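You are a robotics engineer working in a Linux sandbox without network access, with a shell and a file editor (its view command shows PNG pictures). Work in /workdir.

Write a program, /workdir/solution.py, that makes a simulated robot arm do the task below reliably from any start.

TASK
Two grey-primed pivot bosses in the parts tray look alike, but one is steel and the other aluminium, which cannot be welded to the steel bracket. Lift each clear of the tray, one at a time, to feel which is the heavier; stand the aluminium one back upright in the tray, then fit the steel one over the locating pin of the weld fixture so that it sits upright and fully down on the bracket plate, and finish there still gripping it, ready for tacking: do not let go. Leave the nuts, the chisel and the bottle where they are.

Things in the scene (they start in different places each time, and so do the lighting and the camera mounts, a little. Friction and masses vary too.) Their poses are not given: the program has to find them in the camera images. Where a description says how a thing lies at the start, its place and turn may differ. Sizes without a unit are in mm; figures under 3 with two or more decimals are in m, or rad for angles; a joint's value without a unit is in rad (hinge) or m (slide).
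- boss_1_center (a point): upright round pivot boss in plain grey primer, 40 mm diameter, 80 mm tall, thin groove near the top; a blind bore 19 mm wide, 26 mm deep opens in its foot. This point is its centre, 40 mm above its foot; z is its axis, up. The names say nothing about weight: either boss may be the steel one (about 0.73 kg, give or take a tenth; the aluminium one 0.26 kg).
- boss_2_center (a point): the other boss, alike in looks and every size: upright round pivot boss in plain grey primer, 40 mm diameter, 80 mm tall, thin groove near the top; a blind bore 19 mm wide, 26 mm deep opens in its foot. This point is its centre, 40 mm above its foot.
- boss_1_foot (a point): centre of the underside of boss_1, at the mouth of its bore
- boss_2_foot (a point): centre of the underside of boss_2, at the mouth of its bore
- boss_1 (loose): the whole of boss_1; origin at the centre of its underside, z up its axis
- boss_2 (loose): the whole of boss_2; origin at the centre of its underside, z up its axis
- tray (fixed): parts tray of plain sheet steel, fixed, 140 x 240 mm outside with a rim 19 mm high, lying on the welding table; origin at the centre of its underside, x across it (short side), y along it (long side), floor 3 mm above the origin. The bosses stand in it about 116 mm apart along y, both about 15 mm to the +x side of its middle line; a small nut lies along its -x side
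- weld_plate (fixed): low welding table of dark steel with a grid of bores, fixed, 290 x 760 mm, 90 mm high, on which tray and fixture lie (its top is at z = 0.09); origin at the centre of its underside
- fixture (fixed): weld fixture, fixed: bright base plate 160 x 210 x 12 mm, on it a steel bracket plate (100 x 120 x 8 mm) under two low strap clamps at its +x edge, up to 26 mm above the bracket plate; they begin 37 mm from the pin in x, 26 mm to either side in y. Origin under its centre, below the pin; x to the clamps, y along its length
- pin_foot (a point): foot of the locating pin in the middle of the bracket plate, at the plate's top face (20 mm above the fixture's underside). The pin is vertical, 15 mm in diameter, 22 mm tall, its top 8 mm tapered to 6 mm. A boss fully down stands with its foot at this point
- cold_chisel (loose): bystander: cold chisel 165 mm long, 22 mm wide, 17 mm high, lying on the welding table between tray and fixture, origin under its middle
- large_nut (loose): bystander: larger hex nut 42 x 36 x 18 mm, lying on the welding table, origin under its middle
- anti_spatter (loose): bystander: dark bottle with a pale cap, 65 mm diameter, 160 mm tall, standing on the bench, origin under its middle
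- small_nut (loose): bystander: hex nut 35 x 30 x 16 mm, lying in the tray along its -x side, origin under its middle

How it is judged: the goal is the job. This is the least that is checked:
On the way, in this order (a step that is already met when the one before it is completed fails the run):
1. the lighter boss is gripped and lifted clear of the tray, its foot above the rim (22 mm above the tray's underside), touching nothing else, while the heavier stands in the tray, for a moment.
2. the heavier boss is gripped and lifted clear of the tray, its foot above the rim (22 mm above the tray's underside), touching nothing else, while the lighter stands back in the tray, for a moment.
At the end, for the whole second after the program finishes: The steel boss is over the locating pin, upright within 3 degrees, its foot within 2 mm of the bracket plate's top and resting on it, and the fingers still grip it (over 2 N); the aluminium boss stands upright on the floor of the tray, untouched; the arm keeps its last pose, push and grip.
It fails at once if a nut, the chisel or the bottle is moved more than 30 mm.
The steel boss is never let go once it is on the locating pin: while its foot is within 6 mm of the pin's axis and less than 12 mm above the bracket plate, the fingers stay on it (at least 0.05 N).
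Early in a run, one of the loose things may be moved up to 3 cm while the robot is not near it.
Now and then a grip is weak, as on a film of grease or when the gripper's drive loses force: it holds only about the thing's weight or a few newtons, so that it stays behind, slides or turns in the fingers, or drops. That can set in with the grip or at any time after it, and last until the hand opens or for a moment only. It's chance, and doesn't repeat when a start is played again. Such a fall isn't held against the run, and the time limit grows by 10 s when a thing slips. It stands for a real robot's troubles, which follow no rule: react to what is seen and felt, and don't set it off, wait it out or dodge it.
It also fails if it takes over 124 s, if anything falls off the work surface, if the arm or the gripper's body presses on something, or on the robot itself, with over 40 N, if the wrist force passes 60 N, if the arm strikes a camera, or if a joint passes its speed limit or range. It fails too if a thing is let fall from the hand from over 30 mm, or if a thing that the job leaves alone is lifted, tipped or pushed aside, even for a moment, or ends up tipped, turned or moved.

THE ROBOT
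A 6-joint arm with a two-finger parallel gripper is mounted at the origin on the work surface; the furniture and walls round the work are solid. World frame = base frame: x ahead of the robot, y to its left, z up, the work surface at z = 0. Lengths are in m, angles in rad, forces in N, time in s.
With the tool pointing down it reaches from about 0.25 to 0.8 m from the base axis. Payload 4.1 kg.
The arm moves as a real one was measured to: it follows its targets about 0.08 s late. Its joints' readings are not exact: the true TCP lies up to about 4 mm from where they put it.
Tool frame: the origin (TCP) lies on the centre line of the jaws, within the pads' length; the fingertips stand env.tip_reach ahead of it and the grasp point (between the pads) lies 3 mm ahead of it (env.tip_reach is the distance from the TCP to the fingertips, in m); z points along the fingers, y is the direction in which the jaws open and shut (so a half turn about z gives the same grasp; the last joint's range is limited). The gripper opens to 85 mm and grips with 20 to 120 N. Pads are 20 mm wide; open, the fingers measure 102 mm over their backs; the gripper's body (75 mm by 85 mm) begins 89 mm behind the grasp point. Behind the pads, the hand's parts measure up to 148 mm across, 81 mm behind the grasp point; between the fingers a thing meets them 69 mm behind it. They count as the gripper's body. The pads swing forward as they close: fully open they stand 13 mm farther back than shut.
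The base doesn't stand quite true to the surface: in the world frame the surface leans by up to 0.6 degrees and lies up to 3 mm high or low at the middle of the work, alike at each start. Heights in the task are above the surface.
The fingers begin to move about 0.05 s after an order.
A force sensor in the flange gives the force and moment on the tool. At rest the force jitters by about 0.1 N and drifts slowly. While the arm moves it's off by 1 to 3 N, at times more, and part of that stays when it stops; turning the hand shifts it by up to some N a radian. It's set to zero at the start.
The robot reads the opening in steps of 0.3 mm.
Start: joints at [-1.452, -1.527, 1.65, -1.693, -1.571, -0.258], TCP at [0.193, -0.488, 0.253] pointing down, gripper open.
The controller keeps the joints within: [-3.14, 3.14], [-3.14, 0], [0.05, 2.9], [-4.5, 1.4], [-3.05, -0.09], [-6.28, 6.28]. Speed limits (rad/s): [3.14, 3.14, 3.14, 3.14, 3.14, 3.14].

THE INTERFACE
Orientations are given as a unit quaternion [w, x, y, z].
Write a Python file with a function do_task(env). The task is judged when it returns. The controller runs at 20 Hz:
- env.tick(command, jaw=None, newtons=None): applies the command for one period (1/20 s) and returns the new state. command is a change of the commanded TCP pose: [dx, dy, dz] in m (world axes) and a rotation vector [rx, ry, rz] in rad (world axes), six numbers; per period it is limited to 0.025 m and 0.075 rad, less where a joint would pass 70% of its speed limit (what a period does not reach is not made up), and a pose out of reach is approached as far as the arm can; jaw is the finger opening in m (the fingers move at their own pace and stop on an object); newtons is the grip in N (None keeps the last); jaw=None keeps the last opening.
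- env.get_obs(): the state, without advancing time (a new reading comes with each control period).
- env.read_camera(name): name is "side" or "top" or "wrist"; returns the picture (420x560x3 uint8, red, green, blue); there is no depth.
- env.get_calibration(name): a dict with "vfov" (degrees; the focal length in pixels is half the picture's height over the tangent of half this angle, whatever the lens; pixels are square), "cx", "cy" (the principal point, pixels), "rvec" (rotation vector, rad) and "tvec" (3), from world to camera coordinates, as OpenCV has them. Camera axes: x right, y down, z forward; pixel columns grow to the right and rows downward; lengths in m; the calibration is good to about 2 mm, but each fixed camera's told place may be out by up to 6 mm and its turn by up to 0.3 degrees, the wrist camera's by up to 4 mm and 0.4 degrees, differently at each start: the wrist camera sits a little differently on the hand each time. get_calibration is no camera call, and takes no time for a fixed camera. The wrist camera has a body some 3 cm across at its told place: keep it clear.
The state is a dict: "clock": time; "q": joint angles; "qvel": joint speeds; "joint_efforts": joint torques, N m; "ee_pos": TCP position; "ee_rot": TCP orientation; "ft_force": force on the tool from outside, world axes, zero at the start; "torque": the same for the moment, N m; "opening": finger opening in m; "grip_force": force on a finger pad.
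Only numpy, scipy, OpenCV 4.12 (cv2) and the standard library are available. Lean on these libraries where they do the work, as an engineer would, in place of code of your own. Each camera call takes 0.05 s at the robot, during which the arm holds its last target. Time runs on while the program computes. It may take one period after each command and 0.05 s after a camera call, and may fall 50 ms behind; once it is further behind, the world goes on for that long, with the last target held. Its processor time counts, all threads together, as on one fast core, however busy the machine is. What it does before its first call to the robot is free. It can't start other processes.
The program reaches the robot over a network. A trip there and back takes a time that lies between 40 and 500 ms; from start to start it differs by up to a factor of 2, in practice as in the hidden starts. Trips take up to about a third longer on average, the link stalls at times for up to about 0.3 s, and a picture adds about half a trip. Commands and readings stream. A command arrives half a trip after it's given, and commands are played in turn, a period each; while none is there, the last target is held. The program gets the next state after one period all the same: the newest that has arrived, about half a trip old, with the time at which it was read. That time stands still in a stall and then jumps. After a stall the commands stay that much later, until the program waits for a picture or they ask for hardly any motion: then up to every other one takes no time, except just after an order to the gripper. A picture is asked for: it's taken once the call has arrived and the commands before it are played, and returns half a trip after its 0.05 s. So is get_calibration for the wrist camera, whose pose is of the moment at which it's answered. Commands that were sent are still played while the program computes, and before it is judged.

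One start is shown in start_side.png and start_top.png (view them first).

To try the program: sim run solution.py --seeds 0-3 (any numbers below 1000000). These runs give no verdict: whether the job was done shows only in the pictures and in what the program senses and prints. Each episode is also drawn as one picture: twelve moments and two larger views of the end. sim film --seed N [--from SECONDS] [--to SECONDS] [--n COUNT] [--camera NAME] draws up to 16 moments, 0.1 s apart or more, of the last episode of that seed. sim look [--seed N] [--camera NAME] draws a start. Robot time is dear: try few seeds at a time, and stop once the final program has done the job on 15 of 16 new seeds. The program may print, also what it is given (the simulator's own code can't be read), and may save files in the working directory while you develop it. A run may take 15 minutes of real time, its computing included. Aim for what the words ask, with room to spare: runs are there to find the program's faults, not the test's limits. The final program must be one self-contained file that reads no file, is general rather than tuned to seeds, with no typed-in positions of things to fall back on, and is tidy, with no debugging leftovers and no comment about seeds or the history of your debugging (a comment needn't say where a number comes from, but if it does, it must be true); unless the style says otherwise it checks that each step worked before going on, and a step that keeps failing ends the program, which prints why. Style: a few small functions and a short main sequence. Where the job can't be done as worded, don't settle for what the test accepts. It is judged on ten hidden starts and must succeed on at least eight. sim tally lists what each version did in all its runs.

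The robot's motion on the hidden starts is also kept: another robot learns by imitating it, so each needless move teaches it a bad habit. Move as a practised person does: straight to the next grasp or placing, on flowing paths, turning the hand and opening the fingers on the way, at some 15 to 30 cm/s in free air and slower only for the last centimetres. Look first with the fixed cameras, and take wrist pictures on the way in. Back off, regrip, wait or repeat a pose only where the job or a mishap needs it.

View /workdir/start_side.png

View /workdir/start_top.png

```bash
cd /workdir; ls -la; sim --help; sim run --help; sim look --help; sim film --help; nproc; python3 -V
```

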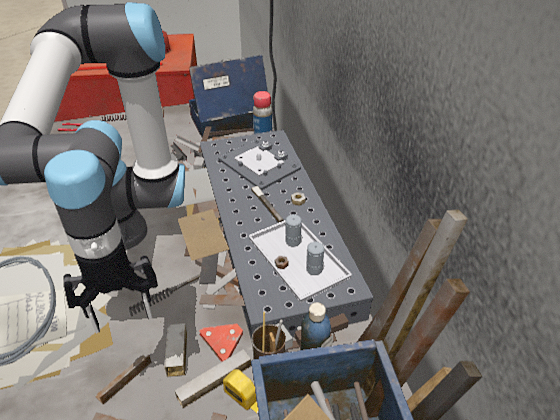

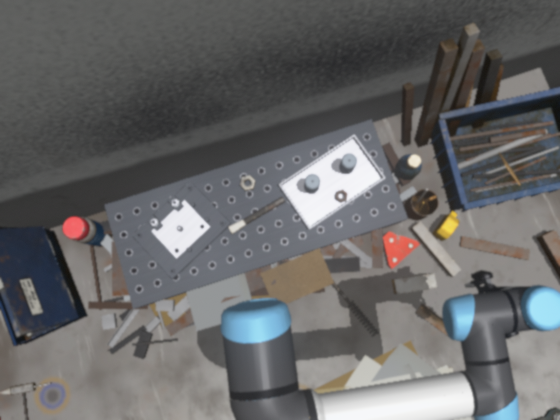

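```text
total 700
drwxr-xr-x  3 agent agent   4096 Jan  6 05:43 .
drwxr-xr-x 23 root  root    4096 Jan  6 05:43 ..
drwxr-xr-x  2 agent agent   4096 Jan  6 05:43 pics
-rw-r--r--  1 agent agent 428241 Jan  1  1970 start_side.png
-rw-r--r--  1 agent agent 273312 Jan  1  1970 start_top.png
usage: sim [-h] {run,look,film,tally} ...

positional arguments:
  {run,look,film,tally}

options:
  -h, --help            show this help message and exit
usage: sim run [-h] [--seeds SEEDS] [--film] program

positional arguments:
  program

options:
  -h, --help     show this help message and exit
  --seeds SEEDS
  --film
usage: sim look [-h] [--seed SEED] [--camera CAMERA]

options:
  -h, --help       show this help message and exit
  --seed SEED
  --camera CAMERA
usage: sim film [-h] [--seed SEED] [--from START] [--to STOP] [--n N]
                [--camera CAMERA]

options:
  -h, --help       show this help message and exit
  --seed SEED
  --from START
  --to STOP
  --n N
  --camera CAMERA
4
Python 3.13.15
```

```bash
cd /workdir; mkdir -p d; cat > probe.py <<'E'
import numpy as np, cv2, pickle, time, os
def do_task(env):
    o=env.get_obs(); print(o, env.tip_reach, [a for a in dir(env) if not a.startswith('_')])
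    D={'obs':o}
    for n in ('top','side','wrist'):
        D[n]=(env.read_camera(n),env.get_calibration(n)); print(n,D[n][1],env.get_obs()['clock'])
    k=len([f for f in os.listdir('d') if f.startswith('s')])
    pickle.dump(D,open(f'd/s{k}_{os.getpid()}.pkl','wb'))
E
time sim run probe.py --seeds 0-1; ls d pics; sim tally
```

```bash
cd /workdir; for s in 2 3; do sim look --seed $s; done; sim look --seed 0 --camera wrist; ls pics
```

```text
seed 0: ran (2.84 s)
  peaks (forces smoothed over 0.04 s; joint_speed as a share of its limit): {'wrist_N': 0.02, 'joint_speed': 0.0}
  printed:
    {'clock': 0.0, 'q': array([-1.452108, -1.527096,  1.649604, -1.6932  , -1.5708  , -0.258108]), 'qvel': array([ 0.00199924, -0.00093658, -0.0038687 , -0.00152676, -0.00298149,
           -0.00039125]), 'joint_efforts': array([ 8.37793559e-02, -2.45702557e+01, -2.29786909e+01, -2.57784180e+00,
           -3.78372761e-04,  2.01094037e-02]), 'ee_pos': array([ 0.19316096, -0.48816105,  0.25315472]), 'ee_rot': array([-3.81596163e-05,  8.27025825e-01, -5.62163929e-01, -3.56123128e-05]), 'ft_force': array([0., 0., 0.]), 'torque': array([-7.54273278e-05, -1.06128660e-03,  6.41983301e-04]), 'grip_force': 0.0, 'opening': 0.085263} 0.022 ['MotionError', 'get_calibration', 'get_obs', 'read_camera', 'tick', 'tip_reach']
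    top {'vfov': 42.106048364959825, 'cx': 280.58264611976165, 'cy': 204.73417963886666, 'rvec': array([ 2.15487528, -2.14979452,  0.13512114]), 'tvec': array([-0.03578854,  0.4644521 ,  1.47040736])} 0.3083
    side {'vfov': 45.84970588999357, 'cx': 273.6951395117657, 'cy': 210.03936226139342, 'rvec': array([ 2.29576357,  0.02624564, -0.04541443]), 'tvec': array([-0.42957829,  0.03635701,  1.43868179])} 0.7417
    wrist {'vfov': 55.250645573641435, 'cx': 277.5646898321227, 'cy': 213.55767579352406, 'rvec': array([-0.5741676 ,  3.00898717,  0.4139299 ]), 'tvec': array([-0.01226672,  0.47045117,  0.56662287])} 1.4167
seed 1: ran (3.49 s)
  peaks (forces smoothed over 0.04 s; joint_speed as a share of its limit): {'wrist_N': 0.02, 'joint_speed': 0.0}
  printed:
    {'clock': 0.0, 'q': array([-1.452096, -1.527096,  1.649604, -1.6932  , -1.5708  , -0.258096]), 'qvel': array([-0.00055377,  0.00086311, -0.00332419, -0.0001439 ,  0.00412273,
            0.00283006]), 'joint_efforts': array([  0.0946362 , -24.63590703, -22.95391181,  -2.57040671,
             0.05494571,   0.04670571]), 'ee_pos': array([ 0.19316681, -0.48815873,  0.25315472]), 'ee_rot': array([-3.81591890e-05,  8.27025825e-01, -5.62163929e-01, -3.56127707e-05]), 'ft_force': array([0., 0., 0.]), 'torque': array([0.01230092, 0.00820014, 0.00463512]), 'grip_force': 0.0, 'opening': 0.085263} 0.022 ['MotionError', 'get_calibration', 'get_obs', 'read_camera', 'tick', 'tip_reach']
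    top {'vfov': 42.106048364959825, 'cx': 280.58264611976165, 'cy': 204.73417963886666, 'rvec': array([ 2.14480546, -2.18664303,  0.11462363]), 'tvec': array([-0.0434138 ,  0.43121373,  1.47592022])} 0.425
    side {'vfov': 45.84970588999357, 'cx': 273.6951395117657, 'cy': 210.03936226139342, 'rvec': array([ 2.32470772,  0.06004478, -0.04685778]), 'tvec': array([-0.43044322,  0.00319663,  1.45718236])} 1.0333
    wrist {'vfov': 55.250645573641435, 'cx': 277.5646898321227, 'cy': 213.55767579352406, 'rvec': array([-0.57416764,  3.00898723,  0.4139304 ]), 'tvec': array([-0.01226221,  0.47045219,  0.56662008])} 2.0083
2 run
d:
s0_864.pkl
s1_865.pkl

pics:
version 1, probe.py: 2 runs, on seeds 0-1; peak wrist force 0 N, highest fall 0 mm, largest shift of a thing to be left alone 0 mm
The program as it stands hasn't run.

real	0m10.972s
user	0m0.022s
sys	0m0.007s
```

```text
picture: /workdir/pics/look_1.png
picture: /workdir/pics/look_2.png
picture: /workdir/pics/look_3.png
look_1.png
look_2.png
look_3.png
```

View /workdir/pics/look_1.png

View /workdir/pics/look_2.png

View /workdir/pics/look_3.png

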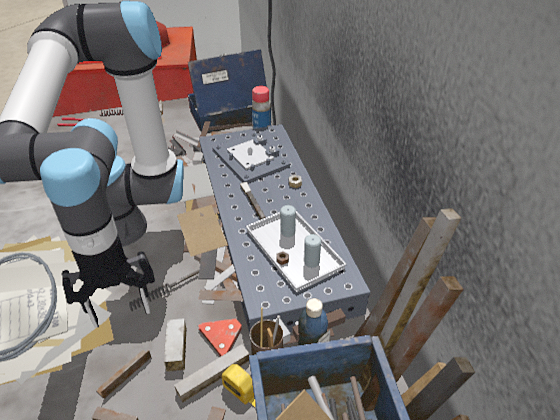

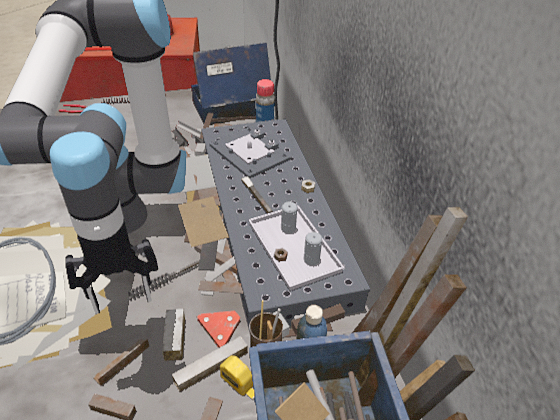

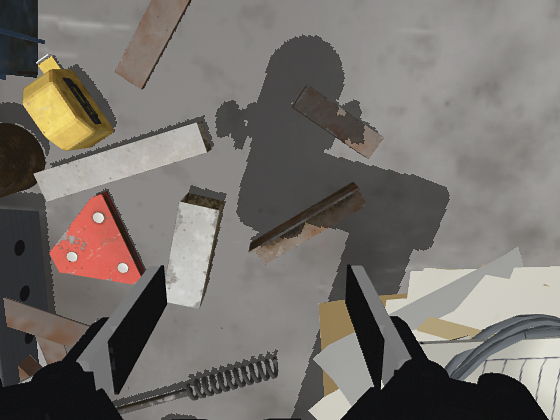

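```bash
cd /workdir; cat > u.py <<'E'
import numpy as np, cv2, pickle, glob
from scipy.spatial.transform import Rotation as R
np.set_printoptions(precision=4,suppress=True,linewidth=150)
def K(c):
    f=210/np.tan(np.radians(c['vfov'])/2); return np.array([[f,0,c['cx']],[0,f,c['cy']],[0,0,1]])
def pose(c):
    r=R.from_rotvec(c['rvec']).as_matrix(); return r,-r.T@c['tvec']
def proj(c,P):
    r,o=pose(c); p=(np.asarray(P)-o)@r.T@K(c).T; return p[...,:2]/p[...,2:]
def rect(im,c,z,x0,x1,y0,y1,s=.001):
    X,Y=np.meshgrid(np.arange(x0,x1,s),np.arange(y1,y0,-s))
    p=proj(c,np.stack([X,Y,X*0+z],-1)).astype(np.float32)
    return cv2.remap(im,p[...,0],p[...,1],cv2.INTER_CUBIC)
E
cat > a.py <<'E'
from u import *
out=[]
for f in sorted(glob.glob('d/s*.pkl')):
    D=pickle.load(open(f,'rb'))
    for n in ('top','side','wrist'): print(n,pose(D[n][1])[1])
    o=D['obs']; Rt=R.from_quat(o['ee_rot'],scalar_first=True).as_matrix()
    r,p=pose(D['wrist'][1]); print(Rt,Rt.T@(p-o['ee_pos']),Rt.T@r.T,sep='\n')
    out.append(rect(*D['top'],.1,.2,.8,-.5,.5))
    out.append(rect(*D['side'],.1,.2,.8,-.5,.5))
cv2.imwrite('v.png',np.hstack(out[:3])[...,::-1])
E
python3 a.py
```

View /workdir/v.png

```text
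top [ 0.2705 -0.0414  1.518 ]
side [ 0.4887 -1.0369  0.9705]
wrist [ 0.2114 -0.568   0.4186]
[[ 0.3679 -0.9298 -0.    ]
 [-0.9298 -0.3679  0.0001]
 [-0.0001 -0.     -1.    ]]
[ 0.0809  0.0124 -0.1655]
[[ 0.0002 -0.9629 -0.2698]
 [ 1.      0.0004 -0.0005]
 [ 0.0006 -0.2698  0.9629]]
top [ 0.2702 -0.052   1.5134]
side [ 0.5064 -1.032   0.9936]
wrist [ 0.2114 -0.568   0.4186]
[[ 0.3679 -0.9298 -0.    ]
 [-0.9298 -0.3679  0.0001]
 [-0.0001 -0.     -1.    ]]
[ 0.0809  0.0124 -0.1655]
[[ 0.0002 -0.9629 -0.2698]
 [ 1.      0.0004 -0.0005]
 [ 0.0006 -0.2698  0.9629]]
```

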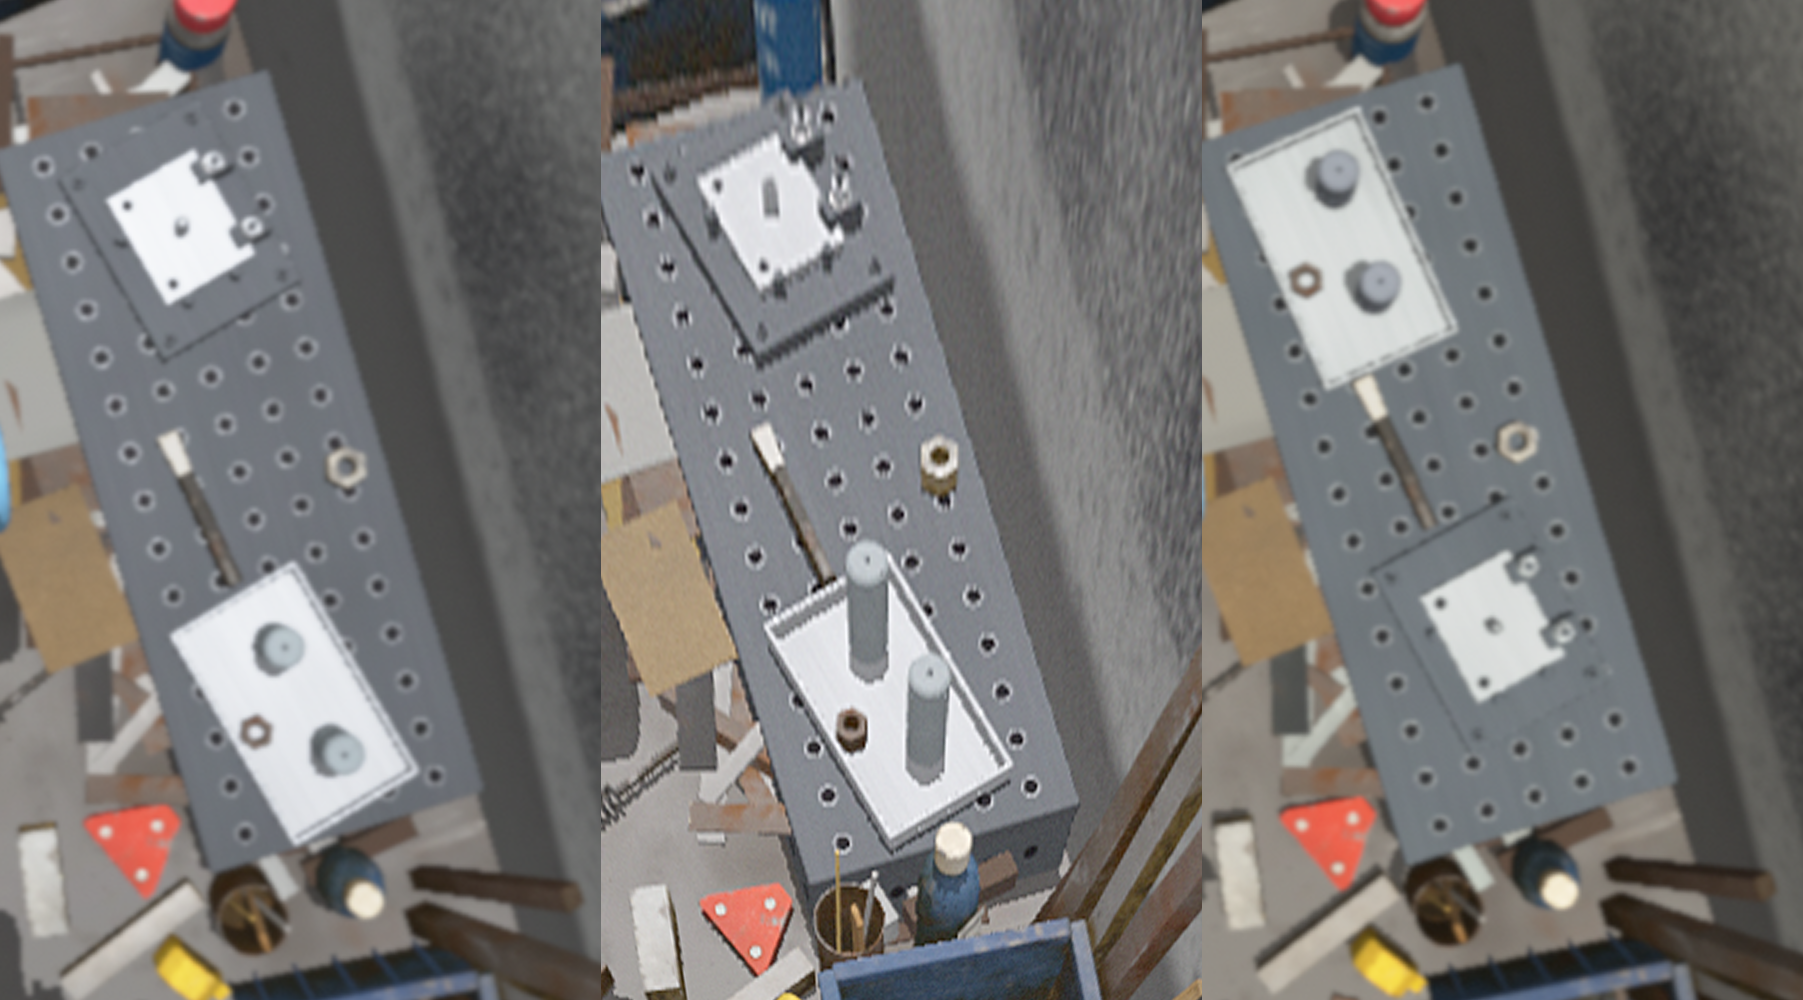

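```bash
cd /workdir; for s in $(seq 2 17); do p=$(sim look --seed $s --camera top | awk '{print $2}'); cp $p d/top$s.png; done; python3 -c "
import cv2,numpy as np
I=[cv2.imread(f'd/top{s}.png')[80:340,60:480] for s in range(2,18)]
cv2.imwrite('v.png',np.vstack([np.hstack(I[i:i+4]) for i in range(0,16,4)]))"
```

View /workdir/v.png

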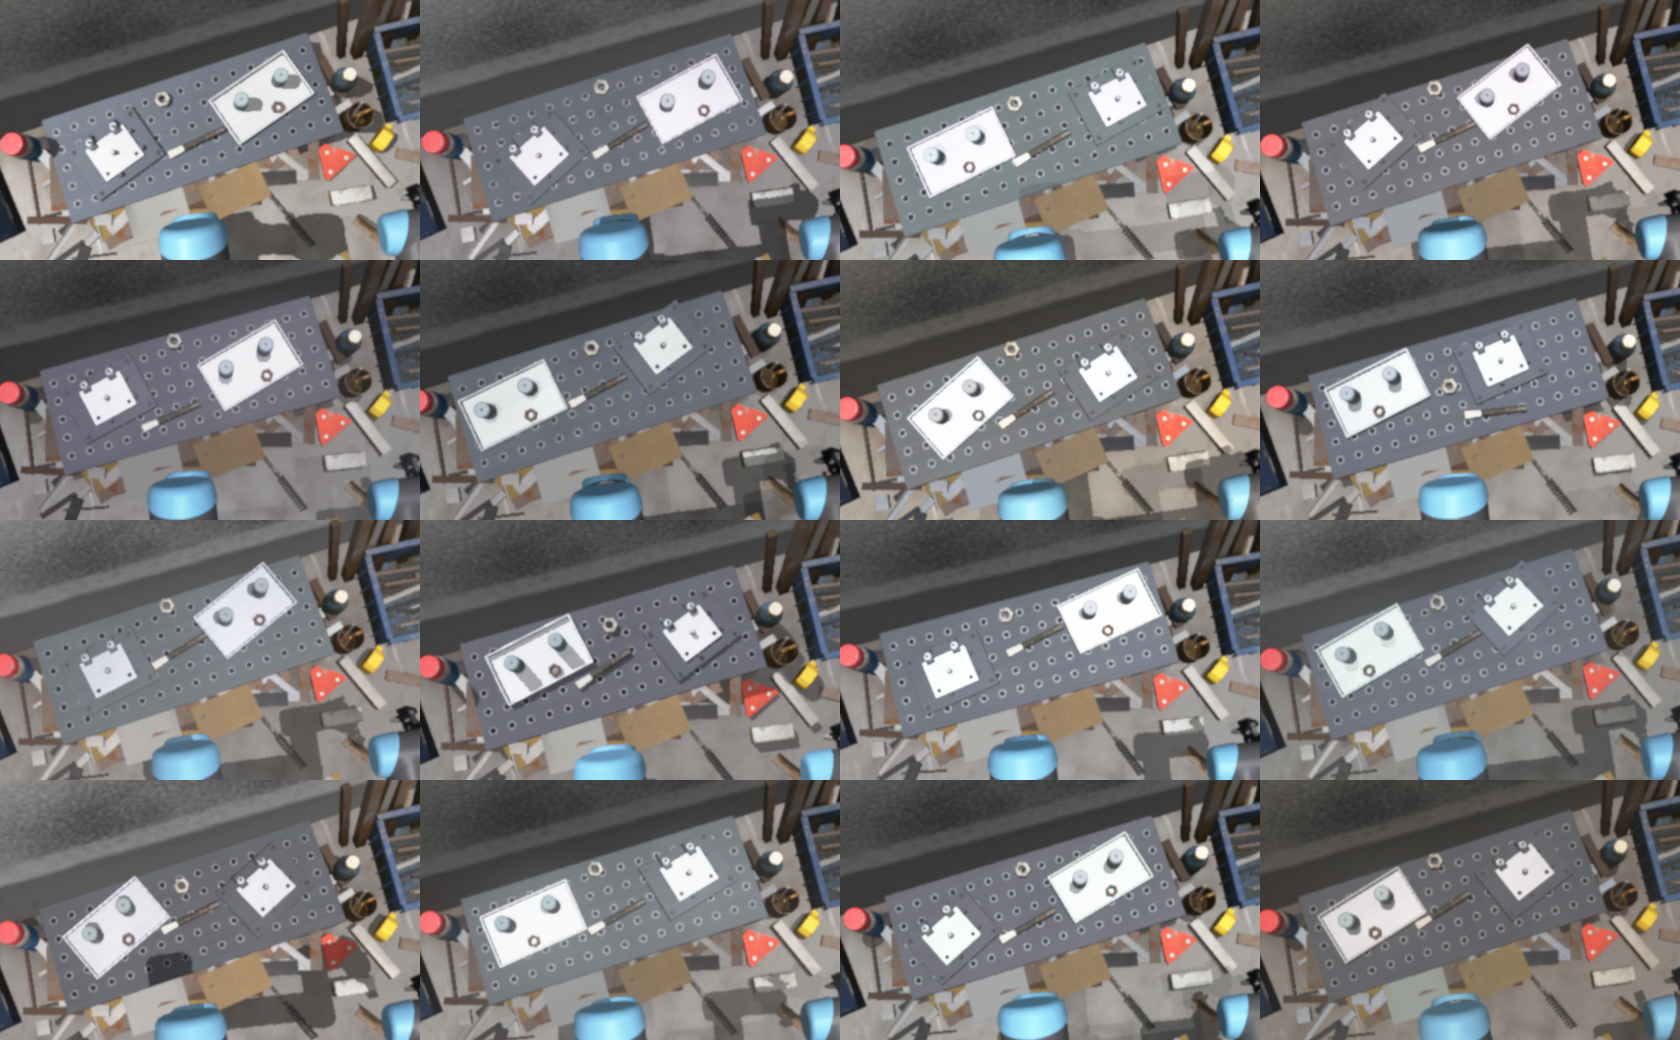

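```bash
cd /workdir; cat > p1.py <<'E'
import numpy as np, cv2
from scipy.spatial.transform import Rotation as Rot
cv2.setNumThreads(1)
def K(c):
    f=210/np.tan(np.radians(c['vfov'])/2); return np.array([[f,0,c['cx']],[0,f,c['cy']],[0,0,1]])
def proj(c,P):
    p=(P@Rot.from_rotvec(c['rvec']).as_matrix().T+c['tvec'])@K(c).T; return p[...,:2]/p[...,2:]
def find_plate(im,c,size,z):
    s=.004
    X,Y=np.meshgrid(np.arange(.1,.85,s),np.arange(-.6,.6,s))
    p=proj(c,np.stack([X,Y,X*0+z],-1)).astype(np.float32)
    g=cv2.remap(im.min(2).astype(np.float32),p,None,cv2.INTER_LINEAR,borderMode=cv2.BORDER_REPLICATE)
    n=int((np.hypot(*size)/2+.03)/s); u,v=np.meshgrid(*[np.arange(-n,n+1)*s]*2)
    best=(-1e9,)
    for a in np.radians(np.arange(-90,90,4)):
        d=np.maximum(abs(u*np.cos(a)+v*np.sin(a))-size[0]/2,abs(-u*np.sin(a)+v*np.cos(a))-size[1]/2)
        i=(d<0)&(d>-.025);o=(d>0)&(d<.025)
        r=cv2.filter2D(g,-1,(i/i.sum()-o/o.sum()).astype(np.float32))
        _,m,_,(x,y)=cv2.minMaxLoc(r)
        if m>best[0]: best=(m,np.array([X[y,x],Y[y,x],z]),a)
    return best
E
cat > a.py <<'E'
from u import *; from p1 import find_plate
import time
Ds=[pickle.load(open(f,'rb')) for f in sorted(glob.glob('d/s*.pkl'))]
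c=Ds[0]['top'][1]
for im,c in [D['top'] for D in Ds]+[(cv2.imread(f'd/top{s}.png')[...,::-1],c) for s in range(2,18)]:
    t=time.time();print(find_plate(im,c,(.14,.24),.105),find_plate(im,c,(.1,.12),.11),time.time()-t)
E
python3 a.py
```

```text
(96.88430786132812, array([ 0.492, -0.204,  0.105]), np.float64(0.5235987755982988)) (102.41841125488281, array([0.38 , 0.272, 0.11 ]), np.float64(0.5235987755982988)) 0.3029191493988037
(76.89176177978516, array([0.34 , 0.252, 0.105]), np.float64(0.3839724354387525)) (83.13887023925781, array([ 0.488, -0.124,  0.11 ]), np.float64(0.5235987755982988)) 0.31267571449279785
(90.17754364013672, array([ 0.532, -0.144,  0.105]), np.float64(0.5934119456780721)) (98.65323638916016, array([0.38, 0.24, 0.11]), np.float64(0.5934119456780721)) 0.2928333282470703
(101.83426666259766, array([ 0.524, -0.16 ,  0.105]), np.float64(0.5235987755982988)) (101.84690856933594, array([0.372, 0.228, 0.11 ]), np.float64(0.7330382858376184)) 0.2695736885070801
(93.86100006103516, array([0.384, 0.224, 0.105]), np.float64(0.4537856055185257)) (98.33891296386719, array([ 0.52 , -0.184,  0.11 ]), np.float64(0.5235987755982988)) 0.2734358310699463
(113.25604248046875, array([ 0.544, -0.108,  0.105]), np.float64(0.6632251157578453)) (106.419189453125, array([0.416, 0.244, 0.11 ]), np.float64(0.7330382858376184)) 0.2794067859649658
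(97.20659637451172, array([ 0.508, -0.112,  0.105]), np.float64(0.5235987755982988)) (103.20829772949219, array([0.42, 0.26, 0.11]), np.float64(0.5235987755982988)) 0.2796449661254883
(95.45587921142578, array([0.404, 0.296, 0.105]), np.float64(0.4537856055185257)) (96.86698150634766, array([ 0.56 , -0.092,  0.11 ]), np.float64(0.6632251157578453)) 0.27790045738220215
(102.80433654785156, array([0.396, 0.228, 0.105]), np.float64(0.7330382858376184)) (105.95806884765625, array([ 0.484, -0.156,  0.11 ]), np.float64(0.5934119456780721)) 0.2901594638824463
(104.6707992553711, array([0.436, 0.236, 0.105]), np.float64(0.4537856055185257)) (103.96540069580078, array([ 0.52 , -0.088,  0.11 ]), np.float64(0.4537856055185257)) 0.281003475189209
(88.88143157958984, array([ 0.548, -0.1  ,  0.105]), np.float64(0.6632251157578453)) (80.10125732421875, array([0.388, 0.256, 0.11 ]), np.float64(0.4537856055185257)) 0.2724595069885254
(88.92133331298828, array([0.416, 0.228, 0.105]), np.float64(0.5235987755982988)) (101.94650268554688, array([ 0.488, -0.168,  0.11 ]), np.float64(0.6632251157578453)) 0.2795259952545166
(113.02757263183594, array([ 0.548, -0.164,  0.105]), np.float64(0.4537856055185257)) (109.0959243774414, array([0.384, 0.252, 0.11 ]), np.float64(0.4537856055185257)) 0.28345465660095215
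(97.17120361328125, array([0.44 , 0.256, 0.105]), np.float64(0.5235987755982988)) (99.37417602539062, array([ 0.556, -0.12 ,  0.11 ]), np.float64(0.7330382858376184)) 0.2840244770050049
(92.3882827758789, array([0.4  , 0.236, 0.105]), np.float64(0.7330382858376184)) (104.27513885498047, array([ 0.5  , -0.152,  0.11 ]), np.float64(0.7330382858376184)) 0.29088616371154785
(92.37045288085938, array([0.408, 0.244, 0.105]), np.float64(0.4537856055185257)) (96.91756439208984, array([ 0.536, -0.16 ,  0.11 ]), np.float64(0.5235987755982988)) 0.2806837558746338
(103.46099853515625, array([ 0.532, -0.14 ,  0.105]), np.float64(0.5235987755982988)) (106.29854583740234, array([0.372, 0.248, 0.11 ]), np.float64(0.7330382858376184)) 0.2773611545562744
(92.27300262451172, array([0.428, 0.248, 0.105]), np.float64(0.5934119456780721)) (98.95891571044922, array([ 0.54 , -0.152,  0.11 ]), np.float64(0.6632251157578453)) 0.28346872329711914
```

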